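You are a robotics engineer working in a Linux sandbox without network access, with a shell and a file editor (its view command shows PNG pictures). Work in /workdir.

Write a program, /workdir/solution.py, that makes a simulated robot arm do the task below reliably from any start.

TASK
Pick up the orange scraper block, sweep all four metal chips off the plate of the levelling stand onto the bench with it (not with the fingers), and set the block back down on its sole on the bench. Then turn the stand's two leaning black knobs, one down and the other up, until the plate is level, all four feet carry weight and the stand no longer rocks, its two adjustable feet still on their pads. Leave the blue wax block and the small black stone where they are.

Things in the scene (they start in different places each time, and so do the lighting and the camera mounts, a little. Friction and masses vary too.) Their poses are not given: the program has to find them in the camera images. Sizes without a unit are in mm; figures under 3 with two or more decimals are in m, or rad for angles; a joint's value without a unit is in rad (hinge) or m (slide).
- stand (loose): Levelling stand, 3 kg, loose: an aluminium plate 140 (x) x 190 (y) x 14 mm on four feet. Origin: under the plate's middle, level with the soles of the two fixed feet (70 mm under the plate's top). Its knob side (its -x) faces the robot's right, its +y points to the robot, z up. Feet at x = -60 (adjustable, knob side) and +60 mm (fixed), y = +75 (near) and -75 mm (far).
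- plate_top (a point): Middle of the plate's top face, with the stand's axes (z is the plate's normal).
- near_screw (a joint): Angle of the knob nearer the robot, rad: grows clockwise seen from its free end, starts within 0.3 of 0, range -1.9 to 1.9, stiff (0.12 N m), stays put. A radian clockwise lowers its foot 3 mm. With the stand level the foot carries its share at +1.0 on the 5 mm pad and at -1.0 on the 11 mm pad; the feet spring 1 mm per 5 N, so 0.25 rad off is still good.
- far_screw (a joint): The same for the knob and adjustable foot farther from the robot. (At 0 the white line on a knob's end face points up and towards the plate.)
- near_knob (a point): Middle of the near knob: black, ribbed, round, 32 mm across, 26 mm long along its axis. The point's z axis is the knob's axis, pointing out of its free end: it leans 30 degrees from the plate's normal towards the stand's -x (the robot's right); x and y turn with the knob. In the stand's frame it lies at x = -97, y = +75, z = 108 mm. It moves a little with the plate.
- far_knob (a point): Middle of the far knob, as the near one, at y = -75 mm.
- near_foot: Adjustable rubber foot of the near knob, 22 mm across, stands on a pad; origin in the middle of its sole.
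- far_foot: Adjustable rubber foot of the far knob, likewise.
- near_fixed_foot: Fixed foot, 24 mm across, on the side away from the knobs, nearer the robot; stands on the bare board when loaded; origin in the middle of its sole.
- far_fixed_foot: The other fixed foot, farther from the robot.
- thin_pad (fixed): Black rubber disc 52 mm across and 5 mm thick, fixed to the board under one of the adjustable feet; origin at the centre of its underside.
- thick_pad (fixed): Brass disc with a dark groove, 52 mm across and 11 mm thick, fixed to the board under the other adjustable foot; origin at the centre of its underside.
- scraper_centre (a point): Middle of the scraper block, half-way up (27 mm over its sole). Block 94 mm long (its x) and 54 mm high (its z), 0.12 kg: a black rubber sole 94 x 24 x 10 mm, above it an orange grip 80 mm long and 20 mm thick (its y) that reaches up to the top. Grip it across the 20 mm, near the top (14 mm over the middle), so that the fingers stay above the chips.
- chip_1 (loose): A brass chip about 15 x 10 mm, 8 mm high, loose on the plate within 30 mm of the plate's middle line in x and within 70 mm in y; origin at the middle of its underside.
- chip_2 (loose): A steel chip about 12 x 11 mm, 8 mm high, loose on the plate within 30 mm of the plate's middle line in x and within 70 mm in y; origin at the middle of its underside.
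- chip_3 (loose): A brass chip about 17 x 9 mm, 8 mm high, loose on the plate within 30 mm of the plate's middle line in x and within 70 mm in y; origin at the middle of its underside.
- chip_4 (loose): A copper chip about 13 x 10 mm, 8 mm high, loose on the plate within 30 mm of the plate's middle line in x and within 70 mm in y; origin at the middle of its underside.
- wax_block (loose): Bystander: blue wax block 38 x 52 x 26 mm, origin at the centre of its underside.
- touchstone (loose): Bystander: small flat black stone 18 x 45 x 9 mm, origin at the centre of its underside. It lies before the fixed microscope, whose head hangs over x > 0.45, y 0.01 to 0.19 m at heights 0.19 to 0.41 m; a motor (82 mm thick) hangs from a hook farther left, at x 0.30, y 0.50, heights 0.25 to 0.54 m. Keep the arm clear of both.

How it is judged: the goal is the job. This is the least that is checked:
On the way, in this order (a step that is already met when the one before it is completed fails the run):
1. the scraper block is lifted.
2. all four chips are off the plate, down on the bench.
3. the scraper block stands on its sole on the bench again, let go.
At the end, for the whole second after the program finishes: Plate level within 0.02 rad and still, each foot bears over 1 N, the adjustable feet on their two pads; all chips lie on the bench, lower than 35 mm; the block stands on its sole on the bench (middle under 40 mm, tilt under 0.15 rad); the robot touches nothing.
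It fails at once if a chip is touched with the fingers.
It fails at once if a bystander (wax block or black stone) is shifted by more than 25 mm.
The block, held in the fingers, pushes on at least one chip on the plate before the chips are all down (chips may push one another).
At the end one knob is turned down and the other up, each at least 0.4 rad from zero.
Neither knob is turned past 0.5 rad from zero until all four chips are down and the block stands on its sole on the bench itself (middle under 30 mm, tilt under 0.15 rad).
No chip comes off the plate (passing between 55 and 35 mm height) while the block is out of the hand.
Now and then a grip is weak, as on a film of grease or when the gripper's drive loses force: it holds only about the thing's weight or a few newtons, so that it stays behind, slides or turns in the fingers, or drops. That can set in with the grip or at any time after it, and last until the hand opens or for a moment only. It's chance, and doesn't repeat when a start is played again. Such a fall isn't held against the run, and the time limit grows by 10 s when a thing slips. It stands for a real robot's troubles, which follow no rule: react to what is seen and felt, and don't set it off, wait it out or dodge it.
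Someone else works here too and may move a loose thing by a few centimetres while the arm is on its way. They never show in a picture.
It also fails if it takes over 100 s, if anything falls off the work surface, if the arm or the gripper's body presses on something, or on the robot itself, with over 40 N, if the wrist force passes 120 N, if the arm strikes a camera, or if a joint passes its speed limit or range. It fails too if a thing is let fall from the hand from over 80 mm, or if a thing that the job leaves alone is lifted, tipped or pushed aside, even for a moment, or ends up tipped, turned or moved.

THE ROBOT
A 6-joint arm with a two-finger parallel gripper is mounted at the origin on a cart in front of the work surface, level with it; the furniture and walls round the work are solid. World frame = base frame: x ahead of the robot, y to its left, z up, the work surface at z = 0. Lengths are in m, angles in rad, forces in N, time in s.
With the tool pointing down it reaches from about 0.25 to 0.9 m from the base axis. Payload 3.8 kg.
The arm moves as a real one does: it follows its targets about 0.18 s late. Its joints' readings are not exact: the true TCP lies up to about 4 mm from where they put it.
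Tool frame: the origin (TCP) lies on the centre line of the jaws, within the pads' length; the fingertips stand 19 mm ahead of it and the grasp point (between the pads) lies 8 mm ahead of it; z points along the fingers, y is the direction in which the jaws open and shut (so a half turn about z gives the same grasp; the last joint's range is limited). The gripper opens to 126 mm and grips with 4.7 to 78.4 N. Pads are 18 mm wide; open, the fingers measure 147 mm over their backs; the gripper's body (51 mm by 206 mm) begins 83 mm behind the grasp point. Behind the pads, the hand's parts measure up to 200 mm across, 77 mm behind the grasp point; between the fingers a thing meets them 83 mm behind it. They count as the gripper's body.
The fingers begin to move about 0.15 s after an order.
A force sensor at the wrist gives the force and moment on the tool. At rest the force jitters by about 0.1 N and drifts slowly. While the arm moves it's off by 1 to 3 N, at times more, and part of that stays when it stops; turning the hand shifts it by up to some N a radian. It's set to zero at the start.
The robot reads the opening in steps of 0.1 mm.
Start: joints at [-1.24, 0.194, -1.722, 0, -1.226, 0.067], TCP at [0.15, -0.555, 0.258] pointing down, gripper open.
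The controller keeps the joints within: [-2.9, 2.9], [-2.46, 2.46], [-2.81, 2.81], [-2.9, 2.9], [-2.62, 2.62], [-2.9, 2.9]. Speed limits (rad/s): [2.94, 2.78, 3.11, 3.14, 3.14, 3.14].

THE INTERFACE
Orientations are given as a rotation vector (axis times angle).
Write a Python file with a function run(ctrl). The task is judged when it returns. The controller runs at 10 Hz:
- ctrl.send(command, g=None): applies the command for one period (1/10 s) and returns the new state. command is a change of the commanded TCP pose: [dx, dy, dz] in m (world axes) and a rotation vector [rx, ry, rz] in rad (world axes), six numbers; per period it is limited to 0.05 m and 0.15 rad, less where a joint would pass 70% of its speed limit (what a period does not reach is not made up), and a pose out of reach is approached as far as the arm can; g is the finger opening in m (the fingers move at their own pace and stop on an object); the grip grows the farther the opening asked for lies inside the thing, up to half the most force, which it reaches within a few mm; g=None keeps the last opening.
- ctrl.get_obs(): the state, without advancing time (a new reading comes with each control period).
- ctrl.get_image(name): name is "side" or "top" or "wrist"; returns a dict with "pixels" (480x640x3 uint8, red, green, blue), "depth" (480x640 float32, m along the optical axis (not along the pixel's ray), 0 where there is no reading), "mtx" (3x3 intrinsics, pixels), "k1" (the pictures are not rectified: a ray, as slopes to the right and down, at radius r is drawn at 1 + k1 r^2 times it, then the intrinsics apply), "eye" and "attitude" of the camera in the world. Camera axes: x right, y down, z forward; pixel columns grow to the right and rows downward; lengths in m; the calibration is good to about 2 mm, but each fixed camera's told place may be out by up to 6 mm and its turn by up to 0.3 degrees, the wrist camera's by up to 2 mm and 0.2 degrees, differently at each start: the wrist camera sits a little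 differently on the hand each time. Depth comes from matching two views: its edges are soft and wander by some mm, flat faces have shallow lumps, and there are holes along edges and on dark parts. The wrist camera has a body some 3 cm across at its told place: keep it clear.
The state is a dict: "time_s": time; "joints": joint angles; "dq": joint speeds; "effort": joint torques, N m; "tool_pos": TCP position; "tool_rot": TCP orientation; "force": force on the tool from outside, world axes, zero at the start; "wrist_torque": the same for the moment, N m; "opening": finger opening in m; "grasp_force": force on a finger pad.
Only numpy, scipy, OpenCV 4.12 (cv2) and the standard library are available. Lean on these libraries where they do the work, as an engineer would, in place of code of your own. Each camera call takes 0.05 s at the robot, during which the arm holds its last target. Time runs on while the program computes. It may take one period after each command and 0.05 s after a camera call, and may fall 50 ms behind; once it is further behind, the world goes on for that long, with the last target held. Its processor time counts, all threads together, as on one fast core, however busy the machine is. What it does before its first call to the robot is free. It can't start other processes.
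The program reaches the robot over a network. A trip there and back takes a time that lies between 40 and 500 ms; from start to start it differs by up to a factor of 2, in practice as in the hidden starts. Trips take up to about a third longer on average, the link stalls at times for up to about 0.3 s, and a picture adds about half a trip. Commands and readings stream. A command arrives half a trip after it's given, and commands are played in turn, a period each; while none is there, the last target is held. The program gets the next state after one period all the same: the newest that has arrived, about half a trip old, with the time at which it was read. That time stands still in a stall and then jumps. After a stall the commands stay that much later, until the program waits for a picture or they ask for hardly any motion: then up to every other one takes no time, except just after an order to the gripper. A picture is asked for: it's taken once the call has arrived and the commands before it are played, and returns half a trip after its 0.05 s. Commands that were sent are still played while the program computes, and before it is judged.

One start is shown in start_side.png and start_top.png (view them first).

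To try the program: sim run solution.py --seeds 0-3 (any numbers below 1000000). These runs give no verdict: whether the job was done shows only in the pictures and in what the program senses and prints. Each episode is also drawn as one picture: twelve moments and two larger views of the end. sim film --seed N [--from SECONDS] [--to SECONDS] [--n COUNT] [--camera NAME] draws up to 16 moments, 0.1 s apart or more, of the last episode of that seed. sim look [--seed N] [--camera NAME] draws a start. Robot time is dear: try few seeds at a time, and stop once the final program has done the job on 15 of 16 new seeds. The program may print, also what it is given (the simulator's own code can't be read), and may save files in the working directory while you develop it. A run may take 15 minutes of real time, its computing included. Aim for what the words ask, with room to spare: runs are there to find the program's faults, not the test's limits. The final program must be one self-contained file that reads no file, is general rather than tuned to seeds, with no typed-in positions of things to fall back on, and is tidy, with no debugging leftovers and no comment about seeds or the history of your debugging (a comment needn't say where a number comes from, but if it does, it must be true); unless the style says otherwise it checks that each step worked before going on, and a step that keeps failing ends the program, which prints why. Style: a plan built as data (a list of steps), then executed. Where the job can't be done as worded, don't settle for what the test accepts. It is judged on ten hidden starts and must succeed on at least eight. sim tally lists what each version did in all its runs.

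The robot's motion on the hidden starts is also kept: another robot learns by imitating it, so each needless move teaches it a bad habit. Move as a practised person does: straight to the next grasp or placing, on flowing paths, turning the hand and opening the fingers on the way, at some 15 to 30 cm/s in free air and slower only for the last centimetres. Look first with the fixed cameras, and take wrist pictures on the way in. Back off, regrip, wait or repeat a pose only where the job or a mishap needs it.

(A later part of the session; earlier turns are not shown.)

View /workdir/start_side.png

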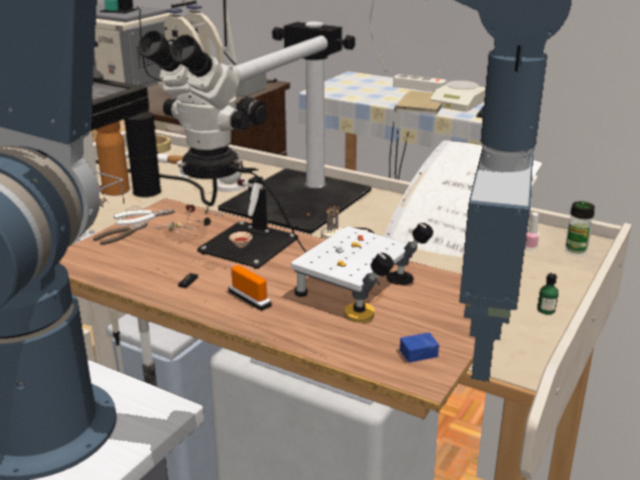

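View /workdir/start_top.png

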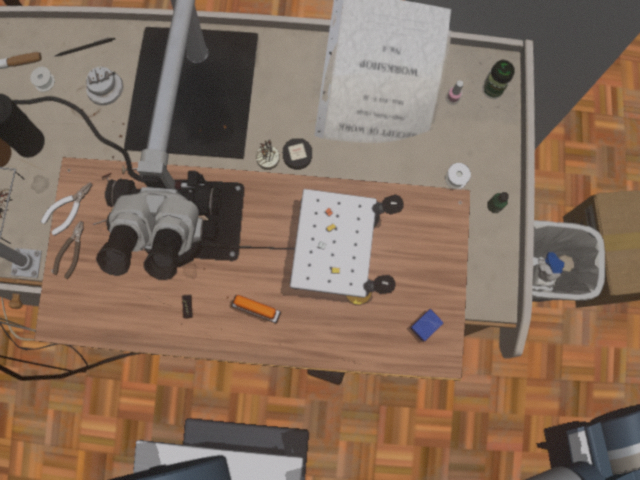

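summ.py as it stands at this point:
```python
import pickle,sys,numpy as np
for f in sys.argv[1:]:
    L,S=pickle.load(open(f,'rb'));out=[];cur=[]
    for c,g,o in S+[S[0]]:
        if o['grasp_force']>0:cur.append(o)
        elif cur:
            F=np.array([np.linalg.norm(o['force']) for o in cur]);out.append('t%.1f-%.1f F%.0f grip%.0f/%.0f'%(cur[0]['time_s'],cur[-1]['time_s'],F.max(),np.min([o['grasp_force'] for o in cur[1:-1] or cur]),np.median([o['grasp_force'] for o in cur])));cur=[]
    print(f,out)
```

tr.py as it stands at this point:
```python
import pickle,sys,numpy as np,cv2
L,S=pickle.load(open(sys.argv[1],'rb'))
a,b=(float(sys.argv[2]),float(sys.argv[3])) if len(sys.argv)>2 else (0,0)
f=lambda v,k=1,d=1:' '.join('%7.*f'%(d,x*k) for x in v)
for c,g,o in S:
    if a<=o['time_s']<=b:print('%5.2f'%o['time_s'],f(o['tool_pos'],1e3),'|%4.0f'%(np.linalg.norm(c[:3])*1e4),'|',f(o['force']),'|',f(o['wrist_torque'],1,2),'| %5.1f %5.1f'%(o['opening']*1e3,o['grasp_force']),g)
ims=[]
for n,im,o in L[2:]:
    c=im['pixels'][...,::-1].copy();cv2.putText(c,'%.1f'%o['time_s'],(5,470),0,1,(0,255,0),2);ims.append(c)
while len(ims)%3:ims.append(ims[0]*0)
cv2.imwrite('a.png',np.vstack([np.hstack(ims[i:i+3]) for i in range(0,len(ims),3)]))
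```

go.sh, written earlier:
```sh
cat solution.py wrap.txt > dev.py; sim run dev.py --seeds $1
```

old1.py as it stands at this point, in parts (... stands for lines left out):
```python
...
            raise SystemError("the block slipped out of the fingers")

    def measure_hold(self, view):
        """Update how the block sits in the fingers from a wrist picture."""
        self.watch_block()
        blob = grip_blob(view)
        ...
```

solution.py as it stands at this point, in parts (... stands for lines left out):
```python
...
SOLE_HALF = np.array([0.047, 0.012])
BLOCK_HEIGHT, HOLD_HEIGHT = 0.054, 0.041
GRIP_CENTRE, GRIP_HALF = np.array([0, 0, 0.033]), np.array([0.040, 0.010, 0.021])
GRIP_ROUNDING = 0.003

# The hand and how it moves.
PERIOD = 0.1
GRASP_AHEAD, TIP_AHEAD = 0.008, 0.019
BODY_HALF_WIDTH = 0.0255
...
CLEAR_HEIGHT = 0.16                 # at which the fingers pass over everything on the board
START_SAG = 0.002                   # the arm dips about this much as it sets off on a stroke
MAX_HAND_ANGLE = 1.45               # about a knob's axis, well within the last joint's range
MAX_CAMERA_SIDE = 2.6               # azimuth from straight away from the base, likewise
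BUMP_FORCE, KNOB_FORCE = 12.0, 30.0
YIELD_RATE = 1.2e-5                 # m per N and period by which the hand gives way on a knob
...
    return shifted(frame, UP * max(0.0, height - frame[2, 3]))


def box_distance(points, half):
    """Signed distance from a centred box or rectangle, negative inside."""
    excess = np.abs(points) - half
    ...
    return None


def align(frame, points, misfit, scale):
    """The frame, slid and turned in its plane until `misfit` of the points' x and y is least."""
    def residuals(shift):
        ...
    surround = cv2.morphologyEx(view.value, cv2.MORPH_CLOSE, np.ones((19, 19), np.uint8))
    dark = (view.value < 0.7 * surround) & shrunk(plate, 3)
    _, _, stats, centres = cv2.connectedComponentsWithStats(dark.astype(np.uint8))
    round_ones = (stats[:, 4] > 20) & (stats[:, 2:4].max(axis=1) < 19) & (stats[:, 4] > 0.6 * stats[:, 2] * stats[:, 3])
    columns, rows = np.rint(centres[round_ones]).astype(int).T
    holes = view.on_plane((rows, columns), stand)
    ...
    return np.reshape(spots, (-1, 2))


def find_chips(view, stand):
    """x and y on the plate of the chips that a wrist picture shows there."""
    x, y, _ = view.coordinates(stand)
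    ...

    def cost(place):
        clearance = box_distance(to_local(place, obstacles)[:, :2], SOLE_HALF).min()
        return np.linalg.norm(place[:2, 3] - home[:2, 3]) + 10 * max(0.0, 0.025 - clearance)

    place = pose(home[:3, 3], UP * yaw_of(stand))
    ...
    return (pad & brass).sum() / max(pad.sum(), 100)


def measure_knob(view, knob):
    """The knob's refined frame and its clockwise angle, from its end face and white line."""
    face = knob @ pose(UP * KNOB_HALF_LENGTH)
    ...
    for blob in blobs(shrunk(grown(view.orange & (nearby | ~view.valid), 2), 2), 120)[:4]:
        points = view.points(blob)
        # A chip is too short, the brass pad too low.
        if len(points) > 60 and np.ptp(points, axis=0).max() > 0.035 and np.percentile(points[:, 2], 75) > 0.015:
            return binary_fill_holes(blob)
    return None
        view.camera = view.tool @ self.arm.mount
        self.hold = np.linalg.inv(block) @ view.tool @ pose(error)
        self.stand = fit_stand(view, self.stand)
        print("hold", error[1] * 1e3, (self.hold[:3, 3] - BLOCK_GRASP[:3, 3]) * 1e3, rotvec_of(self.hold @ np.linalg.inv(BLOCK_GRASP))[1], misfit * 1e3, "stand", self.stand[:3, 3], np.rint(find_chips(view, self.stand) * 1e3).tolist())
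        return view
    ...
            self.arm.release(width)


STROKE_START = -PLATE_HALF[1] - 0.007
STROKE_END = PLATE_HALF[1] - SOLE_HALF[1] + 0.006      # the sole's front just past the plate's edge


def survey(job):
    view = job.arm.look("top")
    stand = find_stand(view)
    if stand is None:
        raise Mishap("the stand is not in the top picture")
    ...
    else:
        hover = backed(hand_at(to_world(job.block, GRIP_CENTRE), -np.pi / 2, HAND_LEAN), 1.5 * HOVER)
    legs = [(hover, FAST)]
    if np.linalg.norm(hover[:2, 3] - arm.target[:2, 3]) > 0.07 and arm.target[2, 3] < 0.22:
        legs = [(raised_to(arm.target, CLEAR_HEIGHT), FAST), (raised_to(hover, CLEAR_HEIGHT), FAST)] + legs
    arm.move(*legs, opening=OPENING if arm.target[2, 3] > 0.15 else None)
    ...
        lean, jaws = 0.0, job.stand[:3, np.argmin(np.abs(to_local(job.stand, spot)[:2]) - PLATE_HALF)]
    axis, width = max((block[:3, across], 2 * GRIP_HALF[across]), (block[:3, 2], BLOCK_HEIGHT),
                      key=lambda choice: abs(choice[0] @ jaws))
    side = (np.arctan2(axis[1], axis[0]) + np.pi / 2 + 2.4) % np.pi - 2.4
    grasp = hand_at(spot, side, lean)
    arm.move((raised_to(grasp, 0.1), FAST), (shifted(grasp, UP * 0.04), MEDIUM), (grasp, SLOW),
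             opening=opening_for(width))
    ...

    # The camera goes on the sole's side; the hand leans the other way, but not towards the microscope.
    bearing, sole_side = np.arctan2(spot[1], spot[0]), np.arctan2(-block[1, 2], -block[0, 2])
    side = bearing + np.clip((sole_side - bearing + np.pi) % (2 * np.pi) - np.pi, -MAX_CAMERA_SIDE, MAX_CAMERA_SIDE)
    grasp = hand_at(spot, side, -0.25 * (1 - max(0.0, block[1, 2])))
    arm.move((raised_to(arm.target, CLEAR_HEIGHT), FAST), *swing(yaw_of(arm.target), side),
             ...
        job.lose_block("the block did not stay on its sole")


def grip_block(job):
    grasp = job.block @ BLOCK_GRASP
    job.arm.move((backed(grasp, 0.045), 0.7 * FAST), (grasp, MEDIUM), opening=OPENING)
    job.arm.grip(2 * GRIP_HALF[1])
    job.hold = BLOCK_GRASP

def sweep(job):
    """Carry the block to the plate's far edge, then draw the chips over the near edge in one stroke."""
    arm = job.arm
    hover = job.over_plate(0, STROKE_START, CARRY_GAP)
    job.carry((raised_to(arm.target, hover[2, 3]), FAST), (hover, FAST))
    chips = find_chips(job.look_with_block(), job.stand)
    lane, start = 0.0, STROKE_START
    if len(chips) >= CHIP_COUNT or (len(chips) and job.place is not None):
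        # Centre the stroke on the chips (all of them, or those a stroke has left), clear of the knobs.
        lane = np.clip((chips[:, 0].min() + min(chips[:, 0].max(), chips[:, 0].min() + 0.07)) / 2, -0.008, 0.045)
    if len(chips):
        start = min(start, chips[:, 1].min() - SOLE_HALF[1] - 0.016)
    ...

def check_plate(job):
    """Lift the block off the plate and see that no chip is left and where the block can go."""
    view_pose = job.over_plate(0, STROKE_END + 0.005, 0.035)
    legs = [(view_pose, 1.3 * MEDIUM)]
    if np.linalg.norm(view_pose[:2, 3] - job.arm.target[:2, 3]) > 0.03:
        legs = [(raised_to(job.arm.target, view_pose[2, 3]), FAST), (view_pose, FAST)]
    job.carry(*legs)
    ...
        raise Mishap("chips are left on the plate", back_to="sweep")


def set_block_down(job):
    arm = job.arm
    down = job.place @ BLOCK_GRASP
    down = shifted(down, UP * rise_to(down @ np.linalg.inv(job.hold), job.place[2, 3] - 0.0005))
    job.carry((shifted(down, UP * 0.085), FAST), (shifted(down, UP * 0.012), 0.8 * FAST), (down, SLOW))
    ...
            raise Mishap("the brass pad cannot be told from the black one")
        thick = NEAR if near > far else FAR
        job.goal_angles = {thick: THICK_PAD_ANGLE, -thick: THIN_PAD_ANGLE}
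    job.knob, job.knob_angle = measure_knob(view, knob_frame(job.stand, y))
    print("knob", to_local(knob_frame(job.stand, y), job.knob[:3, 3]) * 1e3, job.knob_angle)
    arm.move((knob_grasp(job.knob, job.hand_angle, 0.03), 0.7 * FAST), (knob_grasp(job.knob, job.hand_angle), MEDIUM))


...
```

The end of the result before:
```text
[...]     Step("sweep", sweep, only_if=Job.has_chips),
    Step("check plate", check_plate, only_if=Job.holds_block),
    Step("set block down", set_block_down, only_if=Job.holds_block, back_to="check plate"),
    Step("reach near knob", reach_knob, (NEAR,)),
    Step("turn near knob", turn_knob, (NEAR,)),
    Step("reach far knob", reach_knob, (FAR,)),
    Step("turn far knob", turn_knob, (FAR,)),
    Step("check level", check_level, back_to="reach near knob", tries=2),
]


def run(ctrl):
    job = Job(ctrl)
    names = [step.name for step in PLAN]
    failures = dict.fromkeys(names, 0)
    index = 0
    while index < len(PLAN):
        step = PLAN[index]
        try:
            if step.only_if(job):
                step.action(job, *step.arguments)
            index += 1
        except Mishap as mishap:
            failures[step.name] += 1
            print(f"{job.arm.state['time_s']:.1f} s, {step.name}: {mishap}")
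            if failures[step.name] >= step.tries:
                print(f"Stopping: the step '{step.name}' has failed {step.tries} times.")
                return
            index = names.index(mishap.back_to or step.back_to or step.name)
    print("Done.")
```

```bash
cd /workdir; python - <<'E'
import re
s=open('solution.py').read()
def rep(a,b,n=1):
    global s
    assert s.count(a)==n,a
    s=s.replace(a,b)
s=re.sub(r'(?m)^ *print\("(hold|place|brass|knob|turned|   misfit|   fallen)".*\n','',s)
rep('''    hover = job.over_plate(0, STROKE_START, CARRY_GAP)
    job.carry((raised_to(arm.target, hover[2, 3]), FAST), (hover, FAST))
''','''    origin, hover = arm.target, job.over_plate(0, STROKE_START, CARRY_GAP)

    def watch_lift():
        """A grip that weakens while the block is still over its place is best renewed there."""
        job.watch_block()
        if 1 < arm.state["grasp_force"] < FIRM_GRIP and distance_across(arm.target, origin) < 0.06:
            job.carry((raised_to(origin, arm.target[2, 3]), FAST), (shifted(origin, UP * 0.025), FAST),
                      (shifted(origin, UP * 0.006), SLOW))
            job.lose_block("the grip has gone weak, so the block is put back for a new one")

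    arm.move((raised_to(origin, hover[2, 3]), FAST), (hover, FAST), watch=watch_lift)
''')
rep("def box_distance(",'''def distance_across(first, second):
    """Horizontal distance between two poses."""
    return np.linalg.norm(first[:2, 3] - second[:2, 3])


def box_distance(''')
rep("np.linalg.norm(hover[:2, 3] - arm.target[:2, 3])","distance_across(hover, arm.target)")
rep("np.linalg.norm(view_pose[:2, 3] - job.arm.target[:2, 3]) > 0.03","distance_across(view_pose, job.arm.target) > 0.05")
rep("np.linalg.norm(place[:2, 3] - home[:2, 3])","distance_across(place, home)")
rep("job.over_plate(0, STROKE_END + 0.005, 0.035)","job.over_plate(0, STROKE_END, 0.04)")
rep('''

STROKE_START = -PLATE_HALF[1] - 0.007
STROKE_END = PLATE_HALF[1] - SOLE_HALF[1] + 0.006      # the sole's front just past the plate's edge
''','')
rep("GRIP_ROUNDING = 0.003\n",'''GRIP_ROUNDING = 0.003
STROKE_START = -PLATE_HALF[1] - 0.007               # the sole's y on the plate: behind every chip
STROKE_END = PLATE_HALF[1] - SOLE_HALF[1] + 0.006   # its front just past the near edge
''')
rep("# azimuth from straight away from the base, likewise","# the same for an upright hand, from camera away from the base")
rep('''        lane = np.clip((chips[:, 0].min() + min(chips[:, 0].max(), chips[:, 0].min() + 0.07)) / 2, -0.008, 0.045)''',
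'''        lane = np.clip(chips[:, 0].min() + min(np.ptp(chips[:, 0]), 0.07) / 2, -0.008, 0.045)''')
rep('''    side = (np.arctan2(axis[1], axis[0]) + np.pi / 2 + 2.4) % np.pi - 2.4
    grasp = hand_at(spot, side, lean)''','''    side = np.arctan2(axis[1], axis[0]) + np.pi / 2
    grasp = hand_at(spot, (side + 0.75 * np.pi) % np.pi - 0.75 * np.pi, lean)''')
rep('''    side = bearing + np.clip((sole_side - bearing + np.pi) % (2 * np.pi) - np.pi, -MAX_CAMERA_SIDE, MAX_CAMERA_SIDE)''',
'''    from_bearing = (sole_side - bearing + np.pi) % (2 * np.pi) - np.pi
    side = bearing + np.clip(from_bearing, -MAX_CAMERA_SIDE, MAX_CAMERA_SIDE)''')
rep('''0.7 * FAST), (knob_grasp(job.knob, job.hand_angle), MEDIUM))''','''0.7 * FAST),
             (knob_grasp(job.knob, job.hand_angle), MEDIUM))''')
rep('''    round_ones = (stats[:, 4] > 20) & (stats[:, 2:4].max(axis=1) < 19) & (stats[:, 4] > 0.6 * stats[:, 2] * stats[:, 3])''',
'''    width, height, area = stats[:, 2:].T
    round_ones = (area > 20) & (np.maximum(width, height) < 19) & (area > 0.6 * width * height)''')
rep('''        if len(points) > 60 and np.ptp(points, axis=0).max() > 0.035 and np.percentile(points[:, 2], 75) > 0.015:''',
'''        if (len(points) > 60 and np.ptp(points, axis=0).max() > 0.035
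                and np.percentile(points[:, 2], 75) > 0.015):''')
rep('''def survey(job):
''','''def survey(job):
    """Find the stand and the block in the top camera's picture."""
''')
rep('''def grip_block(job):
''','''def grip_block(job):
    """Take the standing block across its grip, near the top."""
''')
rep('''def set_block_down(job):
''','''def set_block_down(job):
    """Stand the block on its clear place, let go, and see that it stands flat."""
''')
rep('''        """Update how''' if False else "def align(frame, points, misfit, scale):","def align(frame, points, misfit, scale):")
open('solution.py','w').write(s)
E
awk 'length>116{print FILENAME": "FNR}' solution.py; grep -n 'print(' solution.py; sed -n '60,445p' solution.py
cat > dbg.txt <<'E'

def _spy(name,fmt):
    f=globals()[name]
    def g(*a,**k):
        r=f(*a,**k);print('   ',name,fmt(r));return r
    globals()[name]=g
_spy('find_chips',lambda r:np.rint(r*1e3).tolist());_spy('measure_knob',lambda r:round(r[1],2));_spy('fit_block',lambda r:round(r[1]*1e3,2));_spy('fit_stand',lambda r:r[:3,3])
E
echo 'cat solution.py dbg.txt wrap.txt > dev.py; sim run dev.py --seeds $1' > go.sh; sh go.sh 30-33 > log; grep -v drawn log;python summ.py $(grep -o 'data/r_.*pkl' log); python tr.py $(grep -o 'data/r_.*pkl' log|head -1)
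```

View /workdir/a.png

```text
896:    print(f"The plate is level to {tilt:.3f} rad.")
942:            print(f"{job.arm.state['time_s']:.1f} s, {step.name}: {mishap}")
944:                print(f"Stopping: the step '{step.name}' has failed {step.tries} times.")
947:    print("Done.")
class Mishap(Exception):
    """A step went wrong. The plan resumes at step `back_to`, by default the same step."""

    def __init__(self, reason, back_to=None):
        super().__init__(reason)
        self.back_to = back_to


# ---------------------------------------------------------------- geometry

def pose(position=(0, 0, 0), rotvec=(0, 0, 0)):
    frame = np.eye(4)
    frame[:3, :3] = Rotation.from_rotvec(rotvec).as_matrix()
    frame[:3, 3] = position
    return frame


def rotvec_of(frame):
    return Rotation.from_matrix(frame[:3, :3]).as_rotvec()


def yaw_of(frame):
    return np.arctan2(frame[1, 0], frame[0, 0])


def tilt_of(frame):
    return np.arccos(np.clip(frame[2, 2], -1, 1))


def to_world(frame, points):
    return np.asarray(points) @ frame[:3, :3].T + frame[:3, 3]


def to_local(frame, points):
    return (np.asarray(points) - frame[:3, 3]) @ frame[:3, :3]


def shifted(frame, offset):
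    """The pose moved along the world's axes."""
    return pose(offset) @ frame


def raised_to(frame, height):
    return shifted(frame, UP * max(0.0, height - frame[2, 3]))


def distance_across(first, second):
    """Horizontal distance between two poses."""
    return np.linalg.norm(first[:2, 3] - second[:2, 3])


def box_distance(points, half):
    """Signed distance from a centred box or rectangle, negative inside."""
    excess = np.abs(points) - half
    return np.linalg.norm(np.maximum(excess, 0), axis=-1) + np.minimum(excess.max(axis=-1), 0)


def thinned(points, count):
    return points[::max(1, len(points) // count)]


def long_axis(points):
    """Unit vector along which 2D points spread most."""
    return cv2.fitLine(points.astype(np.float32), cv2.DIST_L2, 0, 0.01, 0.01)[:2, 0].astype(float)


def fit_plane(frame, points):
    """The frame, tilted and lifted onto the plane through most of the points."""
    local = to_local(frame, thinned(points, 3000))
    terms = np.c_[local[:, :2], np.ones(len(local))]
    keep = np.ones(len(local), bool)
    for _ in range(5):
        plane = np.linalg.lstsq(terms[keep], local[keep, 2], rcond=None)[0]
        error = np.abs(local[:, 2] - terms @ plane)
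        keep = error < 3.5 * np.median(error)
    return frame @ pose([0, 0, plane[2]], [plane[1], -plane[0], 0])


FLIP = pose(rotvec=[0, np.pi, 0])   # tool pointing along a thing's -z, camera on its -x side
BLOCK_GRASP = pose(UP * HOLD_HEIGHT, [0, -HAND_LEAN, 0]) @ FLIP @ pose(-UP * GRASP_AHEAD)


def backed(tool, distance):
    """The tool pose drawn back along the fingers."""
    return tool @ pose(-UP * distance)


def hand_at(point, camera_side, lean):
    """Tool pose with its grasp point there and its camera towards an azimuth, leaning that way."""
    return backed(pose(point, UP * (camera_side + np.pi)) @ pose(rotvec=[0, -lean, 0]) @ FLIP, GRASP_AHEAD)


def on_sole(block, tilt=0.3):
    return block is not None and tilt_of(block) < tilt


def rise_to(block, height):
    """How far the block must rise for its sole's lowest corner to be at that height."""
    return height - block[2, 3] + np.abs(block[2, :2]) @ SOLE_HALF


def knob_frame(stand, y):
    """Middle of a knob; z out of its free end, x along its white line at angle 0."""
    return stand @ pose([KNOB_X, y, KNOB_Z], [0, -KNOB_LEAN, 0])


def knob_grasp(knob, angle, back=0.0):
    """Tool pose on the knob's axis, turned clockwise by `angle`, `back` short of gripping."""
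    return knob @ pose([0, 0, GRASP_AHEAD + back], [0, 0, -angle]) @ FLIP


# ---------------------------------------------------------------- pictures

@lru_cache(maxsize=None)
def pixel_rays(fx, fy, cx, cy, k1):
    rows, columns = np.mgrid[:480, :640].astype(np.float32)
    x, y = (columns - cx) / fx, (rows - cy) / fy
    drawn, scale = x * x + y * y, np.ones_like(x)
    for _ in range(6):
        scale = 1 + k1 * drawn / (scale * scale)
    return np.dstack([x / scale, y / scale, np.ones_like(x)])


def grown(mask, radius):
    return cv2.dilate(mask.astype(np.uint8), np.ones((2 * radius + 1,) * 2, np.uint8)) > 0


def shrunk(mask, radius):
    return ~grown(~mask, radius)


def outline(mask):
    return mask & ~shrunk(mask, 1)


def blobs(mask, least):
    """The connected parts with at least `least` pixels, largest first."""
    _, labels, stats, _ = cv2.connectedComponentsWithStats(mask.astype(np.uint8))
    areas = stats[1:, cv2.CC_STAT_AREA]
    return [labels == i + 1 for i in np.argsort(-areas) if areas[i] >= least]


class View:
    """One camera picture with the camera's pose, and for the wrist camera the hand's state."""

    def __init__(self, image, camera, tool=None, opening=0.0):
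        mtx = image["mtx"]
        self.camera, self.tool = camera, tool
        self.rays = pixel_rays(*map(float, (mtx[0, 0], mtx[1, 1], mtx[0, 2], mtx[1, 2], image["k1"])))
        self.cloud = self.rays * image["depth"][..., None]
        self.valid = image["depth"] > 0
        self.hue, self.saturation, self.value = cv2.split(cv2.cvtColor(image["pixels"], cv2.COLOR_RGB2HSV))
        # Strong light turns the orange yellowish, and the fixed cameras show it paler.
        yellowest = np.where(self.value > 245, 30, np.where(self.value > 170, 21, 18))
        palest = np.where((self.value > 245) | (tool is None), 165, 185)
        self.orange = (self.hue >= 5) & (self.hue <= yellowest) & (self.saturation > palest) & (self.value > 60)
        self.hand = np.zeros_like(self.valid)
        if tool is not None:
            x, y, z = self.coordinates(tool)
            fingers = (z < TIP_AHEAD + 0.003) & (np.abs(x) < 0.014) & (np.abs(y) > opening / 2 - 0.002)
            self.hand = self.valid & ~self.orange & (fingers | (z < -0.06))

    def coordinates(self, frame):
        """Images of x, y and z of every pixel's point in the frame."""
        return cv2.split(cv2.transform(self.cloud, (np.linalg.inv(frame) @ self.camera)[:3]))

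    def points(self, mask):
        return to_world(self.camera, self.cloud[mask & self.valid])

    def on_plane(self, mask, frame):
        """Where the pixels' rays meet the frame's xy plane, as x and y in that frame."""
        camera = np.linalg.inv(frame) @ self.camera
        rays = self.rays[mask] @ camera[:3, :3].T
        return camera[:2, 3] - rays[:, :2] * (camera[2, 3] / rays[:, 2:])


def find_stand(view):
    """Rough pose of the stand: the pale face of the plate's size at the plate's height."""
    z = view.coordinates(pose())[2]
    pale = view.valid & (np.abs(z - PLATE_HEIGHT) < 0.016) & (view.saturation < 70) & (view.value > 80)
    for blob in blobs(grown(shrunk(shrunk(grown(pale, 1), 1), 3), 3), 2000):
        flat = view.on_plane(blob, pose(UP * PLATE_HEIGHT))
        centre, size, degrees = cv2.minAreaRect(flat.astype(np.float32))
        if np.abs(np.sort(size) - 2 * PLATE_HALF).max() < 0.025:
            yaw = (np.radians(degrees) + (np.pi / 2 if size[0] > size[1] else 0)) % np.pi
            return pose([*centre, PLATE_HEIGHT], UP * yaw)
    return None


def align(frame, points, misfit, scale):
    """The frame, slid and turned in its plane until `misfit` of the points' x and y is least."""
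    def residuals(shift):
        c, s = np.cos(shift[2]), np.sin(shift[2])
        return np.r_[misfit((points - shift[:2]) @ [[c, -s], [s, c]]).ravel(), shift * [0.1, 0.1, 0.01]]

    shift = least_squares(residuals, np.zeros(3), loss="soft_l1", f_scale=scale,
                          x_scale=[0.003, 0.003, 0.03], max_nfev=25).x
    return frame @ pose([*shift[:2], 0], UP * shift[2])


def fit_stand(view, stand):
    """Refine the stand's pose from a wrist picture: the plate's face, its free edges, its holes."""
    x, y, z = view.coordinates(stand)
    face = (np.abs(x) < 0.055) & (np.abs(y) < 0.080) & (np.abs(z) < 0.012) & (view.saturation < 60)
    points = view.points(face)
    if len(points) < 3000:
        raise Mishap("the plate is not where it was seen", back_to="survey")
    stand = fit_plane(stand, points)

    x, y, z = view.coordinates(stand)
    plate = view.valid & (np.abs(z) < 0.003) & (np.abs(x) < 0.11) & (np.abs(y) < 0.135)
    plate = shrunk(grown(plate, 2), 2)
    beside_drop = grown(view.valid & (z < -0.02), 6) & ~grown(view.valid & (z > 0.006), 8)
    edge = outline(plate) & beside_drop & view.valid
    stand = align(stand, thinned(np.c_[x[edge], y[edge]], 300), lambda xy: box_distance(xy, PLATE_HALF), 0.001)

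    surround = cv2.morphologyEx(view.value, cv2.MORPH_CLOSE, np.ones((19, 19), np.uint8))
    dark = (view.value < 0.7 * surround) & shrunk(plate, 3)
    _, _, stats, centres = cv2.connectedComponentsWithStats(dark.astype(np.uint8))
    width, height, area = stats[:, 2:].T
    round_ones = (area > 20) & (np.maximum(width, height) < 19) & (area > 0.6 * width * height)
    columns, rows = np.rint(centres[round_ones]).astype(int).T
    holes = view.on_plane((rows, columns), stand)

    def off_grid(xy):
        return xy - np.rint(xy / HOLE_PITCH) * HOLE_PITCH

    holes = holes[np.abs(off_grid(holes)).max(axis=1) < 0.009]
    return align(stand, holes, off_grid, 0.0005) if len(holes) >= 5 else stand


def raised_spots(view, frame, region, least):
    """x and y in the frame of the chip-sized bumps on its xy plane within the region."""
    x, y, z = view.coordinates(frame)
    region = region & view.valid & (z > -0.003) & ~grown(view.hand | shrunk(view.valid & (z > 0.012), 1), 10)
    height = cv2.blur(np.where(region, z, 0), (7, 7))
    spots = [(x[blob].mean(), y[blob].mean()) for blob in blobs(region & (height > 0.0022), least)]
    return np.reshape(spots, (-1, 2))


def find_chips(view, stand):
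    """x and y on the plate of the chips that a wrist picture shows there."""
    x, y, _ = view.coordinates(stand)
    plate = (np.abs(x) < PLATE_HALF[0]) & (np.abs(y) < PLATE_HALF[1])
    knob_mounts = (x < -0.052) & (np.abs(y) > 0.055)
    return raised_spots(view, stand, plate & ~knob_mounts, 40)


def fit_bench(view):
    """The work surface as a wrist picture shows it."""
    points = view.points(np.abs(view.coordinates(pose())[2]) < 0.008)
    return fit_plane(pose(), points) if len(points) > 3000 else pose()


def clear_place(view, stand, home):
    """The pose for the block nearest to `home` that is clear of the stand and the fallen chips."""
    bench = fit_bench(view)
    x, y, _ = view.coordinates(bench)
    chips = raised_spots(view, bench, np.hypot(x - home[0, 3], y - home[1, 3]) < 0.13, 20)
    # The stand with the strip where the chips land, part of which the hand hides.
    zone = to_world(stand, np.mgrid[-0.07:0.07:15j, -0.095:0.125:23j, 0:1].reshape(3, -1).T)
    obstacles = np.r_[zone, np.c_[chips, np.zeros(len(chips))]]

    def cost(place):
        clearance = box_distance(to_local(place, obstacles)[:, :2], SOLE_HALF).min()
        return distance_across(place, home) + 10 * max(0.0, 0.025 - clearance)

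    place = pose(home[:3, 3], UP * yaw_of(stand))
    return min((shifted(place, [dx, dy, 0]) for dx in np.linspace(-0.02, 0.02, 5)
                for dy in np.linspace(-0.01, 0.03, 5)), key=cost)


def brass_share(view, stand, y_pad):
    """Share of brass-coloured pixels among those that show the pad's place."""
    x, y, z = view.coordinates(stand @ pose([PAD_X, y_pad, -PLATE_HEIGHT]))
    pad = view.valid & (np.hypot(x, y) < PAD_RADIUS) & (z < 0.016)
    brass = (view.hue >= 17) & (view.hue <= 36) & (view.saturation > 110) & (view.value > 40)
    return (pad & brass).sum() / max(pad.sum(), 100)


def measure_knob(view, knob):
    """The knob's refined frame and its clockwise angle, from its end face and white line."""
    face = knob @ pose(UP * KNOB_HALF_LENGTH)
    for reach, depth in ((0.030, 0.012), (0.021, 0.004)):
        x, y, z = view.coordinates(face)
        near = view.valid & ~view.hand & (np.hypot(x, y) < reach) & (np.abs(z) < depth)
        if near.sum() < 300:
            raise Mishap("the knob is not in the wrist picture")
        level = np.percentile(z[near], 70)
        top = near & (np.abs(z - level) < 0.002)
        face = face @ pose([x[top].mean(), y[top].mean(), np.median(z[top])])
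    x, y, z = view.coordinates(face)
    disc = shrunk(grown(view.valid & (np.hypot(x, y) < KNOB_RADIUS) & (np.abs(z) < 0.003), 3), 3)
    core = disc.copy()
    core[disc] = np.linalg.norm(view.on_plane(disc, face), axis=1) < 0.013
    if core.sum() < 300:
        raise Mishap("the knob's end face is hidden")
    dark, bright = np.median(view.value[core]), np.percentile(view.value[core], 98)
    lines = blobs(core & (view.value > dark + 0.35 * (bright - dark)), 25)
    if bright - dark < 30 or not lines:
        raise Mishap("the knob's white line cannot be seen")
    line = view.on_plane(lines[0], face)
    along = long_axis(line)
    along *= np.sign(along @ line.mean(axis=0))
    inner, outer = np.percentile((line - line.mean(axis=0)) @ along, [2, 98])
    centre = line.mean(axis=0) + along * (inner - LINE_START)
    if outer - inner < 0.007 or np.linalg.norm(centre) > 0.005:
        raise Mishap("the knob's white line does not fit its face")
    return face @ pose([*centre, -KNOB_HALF_LENGTH]), -np.arctan2(along[1], along[0])


def grip_blob(view, stand):
    """The block's grip: the largest orange patch of about its size round the stand, or None."""
    x, y, z = view.coordinates(stand)
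    nearby = (np.hypot(x, y) < 0.35) & (z > -0.1) & (z < 0.18)
    for blob in blobs(shrunk(grown(view.orange & (nearby | ~view.valid), 2), 2), 120)[:4]:
        points = view.points(blob)
        # A chip is too short, the brass pad too low.
        if (len(points) > 60 and np.ptp(points, axis=0).max() > 0.035
                and np.percentile(points[:, 2], 75) > 0.015):
            return binary_fill_holes(blob)
    return None


def fit_block(view, blob, guess, free, hiding=False):
    """Fit the grip's box to the blob's depth and outline, changing the `free` ones of the guess's six
    coordinates. Outline next to the hand or to `hiding` is left out. Returns the pose and mean misfit."""
    points = thinned(view.points(shrunk(blob, 2)), 150)
    border = np.ones_like(blob)
    border[2:-2, 2:-2] = False
    rim = thinned(view.rays[outline(blob) & ~grown(view.hand | hiding, 6) & ~border][:, :2], 100).tolist()
    core = GRIP_HALF - GRIP_ROUNDING
    corners = GRIP_CENTRE + core * (2 * np.array(list(np.ndindex(2, 2, 2))) - 1)
    depth_weight = 1.0 if view.tool is not None else 0.1    # the fixed cameras' depth is blurred

    def changed(values):
        change = np.zeros(6)
        change[free] = values - 1       # offset by 1 so that the relative difference step is even
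        return guess @ pose(change[:3], 30 * change[3:])

    def residuals(values):
        block = changed(values)
        seen = to_local(view.camera, to_world(block, corners))
        hull = cv2.convexHull((seen[:, :2] / seen[:, 2:]).astype(np.float32))
        outside = -np.array([cv2.pointPolygonTest(hull, ray, True) for ray in rim]) * seen[:, 2].mean()
        off_face = box_distance(to_local(block, points) - GRIP_CENTRE, core)
        return np.r_[depth_weight * (off_face - GRIP_ROUNDING), outside - GRIP_ROUNDING]

    fit = least_squares(residuals, np.ones(len(free)), diff_step=1e-4, loss="soft_l1", f_scale=0.001,
                        ftol=1e-3, max_nfev=20)
    return changed(fit.x), np.minimum(np.abs(fit.fun), 0.004).mean()


def find_block(view, stand):
    """The block's pose, or None. A fixed camera's is rough and always taken to be on its sole."""
    blob = grip_blob(view, stand)
    if blob is None:
        return None
    points = view.points(blob)
    top = np.percentile(points[:, 2], 85)
    flat = points[points[:, 2] > top - 0.012, :2]
    along = long_axis(flat)
    summit = pose([*flat.mean(axis=0), top], UP * (np.arctan2(along[1], along[0]) % np.pi))
    block, misfit = fit_block(view, blob, summit @ pose(-UP * BLOCK_HEIGHT), [0, 1, 2, 5])
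    supported = min(abs(block[2, 3]), abs(block[2, 3] - PLATE_HEIGHT)) < 0.007
    if view.tool is None or (misfit < 0.0012 and supported):
        return block

    # Try it tilted, on its side and on its end. The grip looks the same from above and
    # from below, so the black sole has to tell which way round it lies.
    fits = []
    for turn in ([0, 0, 0], [np.pi / 2, 0, 0], [0, np.pi / 2, 0]):
        guess = summit @ pose(rotvec=turn)
        guess = shifted(guess @ pose(-GRIP_CENTRE), -UP * (np.abs(guess[2, :3]) @ GRIP_HALF))
        fits.append(fit_block(view, blob, guess, [0, 1, 2, 3, 4, 5]))
    block = min(fits, key=lambda fit: fit[1])[0]

    def sole(candidate):
        x, y, z = view.coordinates(candidate)
        return view.valid & ~view.orange & (np.abs(x) < 0.05) & (np.abs(y) < 0.015) & (np.abs(z - 0.007) < 0.007)

    block = max(block, block @ pose(2 * GRIP_CENTRE, [np.pi, 0, 0]),
                key=lambda candidate: (sole(candidate) & (view.value < 45)).sum() + 20 * on_sole(candidate))
    block, misfit = fit_block(view, blob, block, [0, 1, 2, 3, 4, 5], sole(block))
    if misfit > 0.002:
        return None
seed 30: ran (23.61 s, 0.31 s of it while the program computed)
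  peaks (forces smoothed over 0.04 s; joint_speed as a share of its limit): {'wrist_N': 12.26, 'joint_speed': 0.35}
  printed:
        fit_block 0.88
        fit_block 0.73
        fit_block 0.64
        fit_stand [ 0.546  -0.2026  0.0675]
        find_chips [[-5.0, 54.0], [6.0, -25.0], [-19.0, -47.0], [12.0, 17.0]]
        fit_block 0.65
        fit_stand [ 0.5458 -0.2026  0.0681]
        find_chips []
        fit_block 0.55
        fit_stand [ 0.5464 -0.2034  0.0681]
        find_chips []
        measure_knob 0.09
        measure_knob -0.97
        fit_stand [ 0.5468 -0.202   0.0667]
        measure_knob 0.24
        measure_knob 1.0
        fit_stand [ 0.5468 -0.2023  0.0669]
    The plate is level to 0.006 rad.
    Done.
    data/r_4208796696.pkl
seed 31: ran (26.42 s, 0.28 s of it while the program computed)
  peaks (forces smoothed over 0.04 s; joint_speed as a share of its limit): {'wrist_N': 14.98, 'joint_speed': 0.35}; upsets: ['scraper was moved 18 mm at 2.5 s']
  printed:
        fit_block 0.85
        fit_block 0.61
        fit_block 0.58
        fit_stand [ 0.5767 -0.2221  0.0691]
        find_chips [[-14.0, 51.0], [-10.0, 10.0], [1.0, -15.0], [25.0, -53.0]]
        fit_block 0.59
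        fit_stand [ 0.5762 -0.2223  0.0687]
        find_chips []
        fit_block 0.57
        fit_stand [ 0.5769 -0.2224  0.0691]
        find_chips []
        measure_knob 0.28
        measure_knob -0.96
        fit_stand [ 0.5758 -0.2221  0.067 ]
        measure_knob 0.13
        measure_knob 0.98
        fit_stand [ 0.5758 -0.2215  0.0682]
    The plate is level to 0.009 rad.
    Done.
    data/r_4208023110.pkl
seed 32: ran (25.07 s, 0.28 s of it while the program computed)
  peaks (forces smoothed over 0.04 s; joint_speed as a share of its limit): {'wrist_N': 13.3, 'joint_speed': 0.33}
  printed:
        fit_block 1.18
        fit_block 0.74
        fit_block 0.62
        fit_stand [ 0.5427 -0.195   0.069 ]
        find_chips [[-17.0, 10.0], [21.0, -26.0], [20.0, 52.0], [23.0, -61.0]]
        fit_block 0.6
        fit_stand [ 0.5424 -0.1956  0.0692]
        find_chips []
        fit_block 0.56
        fit_stand [ 0.5435 -0.1961  0.0696]
        find_chips []
        measure_knob 0.04
        measure_knob -1.02
        fit_stand [ 0.5428 -0.1942  0.0682]
        measure_knob 0.07
        measure_knob 0.99
        fit_stand [ 0.5434 -0.194   0.0687]
    The plate is level to 0.005 rad.
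    Done.
    data/r_4217115794.pkl
seed 33: ran (23.64 s, 0.33 s of it while the program computed)
  peaks (forces smoothed over 0.04 s; joint_speed as a share of its limit): {'wrist_N': 16.48, 'joint_speed': 0.34}; upsets: ['scraper was moved 18 mm at 2.4 s']
  printed:
        fit_block 1.06
        fit_block 0.71
        fit_block 0.6
        fit_stand [ 0.5525 -0.1951  0.0673]
        find_chips [[-21.0, -9.0], [-24.0, 18.0], [-8.0, 46.0], [-5.0, -60.0]]
        fit_block 0.61
        fit_stand [ 0.5522 -0.1957  0.0676]
        find_chips []
        fit_block 0.56
        fit_stand [ 0.5535 -0.1959  0.0678]
        find_chips []
        measure_knob -0.27
        measure_knob 0.99
        fit_stand [ 0.5555 -0.1934  0.0675]
        measure_knob -0.24
        measure_knob -0.99
        fit_stand [ 0.5556 -0.1941  0.067 ]
    The plate is level to 0.003 rad.
    Done.
    data/r_4217544648.pkl
4 run
data/r_4208796696.pkl ['t4.4-11.6 F3 grip39/39', 't15.2-16.7 F10 grip39/39', 't19.7-20.9 F12 grip39/39']
data/r_4208023110.pkl ['t4.8-13.1 F4 grip39/39', 't17.3-19.1 F15 grip39/39', 't22.2-23.6 F6 grip39/39']
data/r_4217115794.pkl ['t4.7-12.1 F3 grip39/39', 't16.0-17.6 F14 grip39/39', 't20.7-22.1 F10 grip39/39']
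data/r_4217544648.pkl ['t4.5-11.8 F2 grip39/39', 't15.3-17.1 F17 grip39/39', 't19.8-21.0 F4 grip39/39']
```

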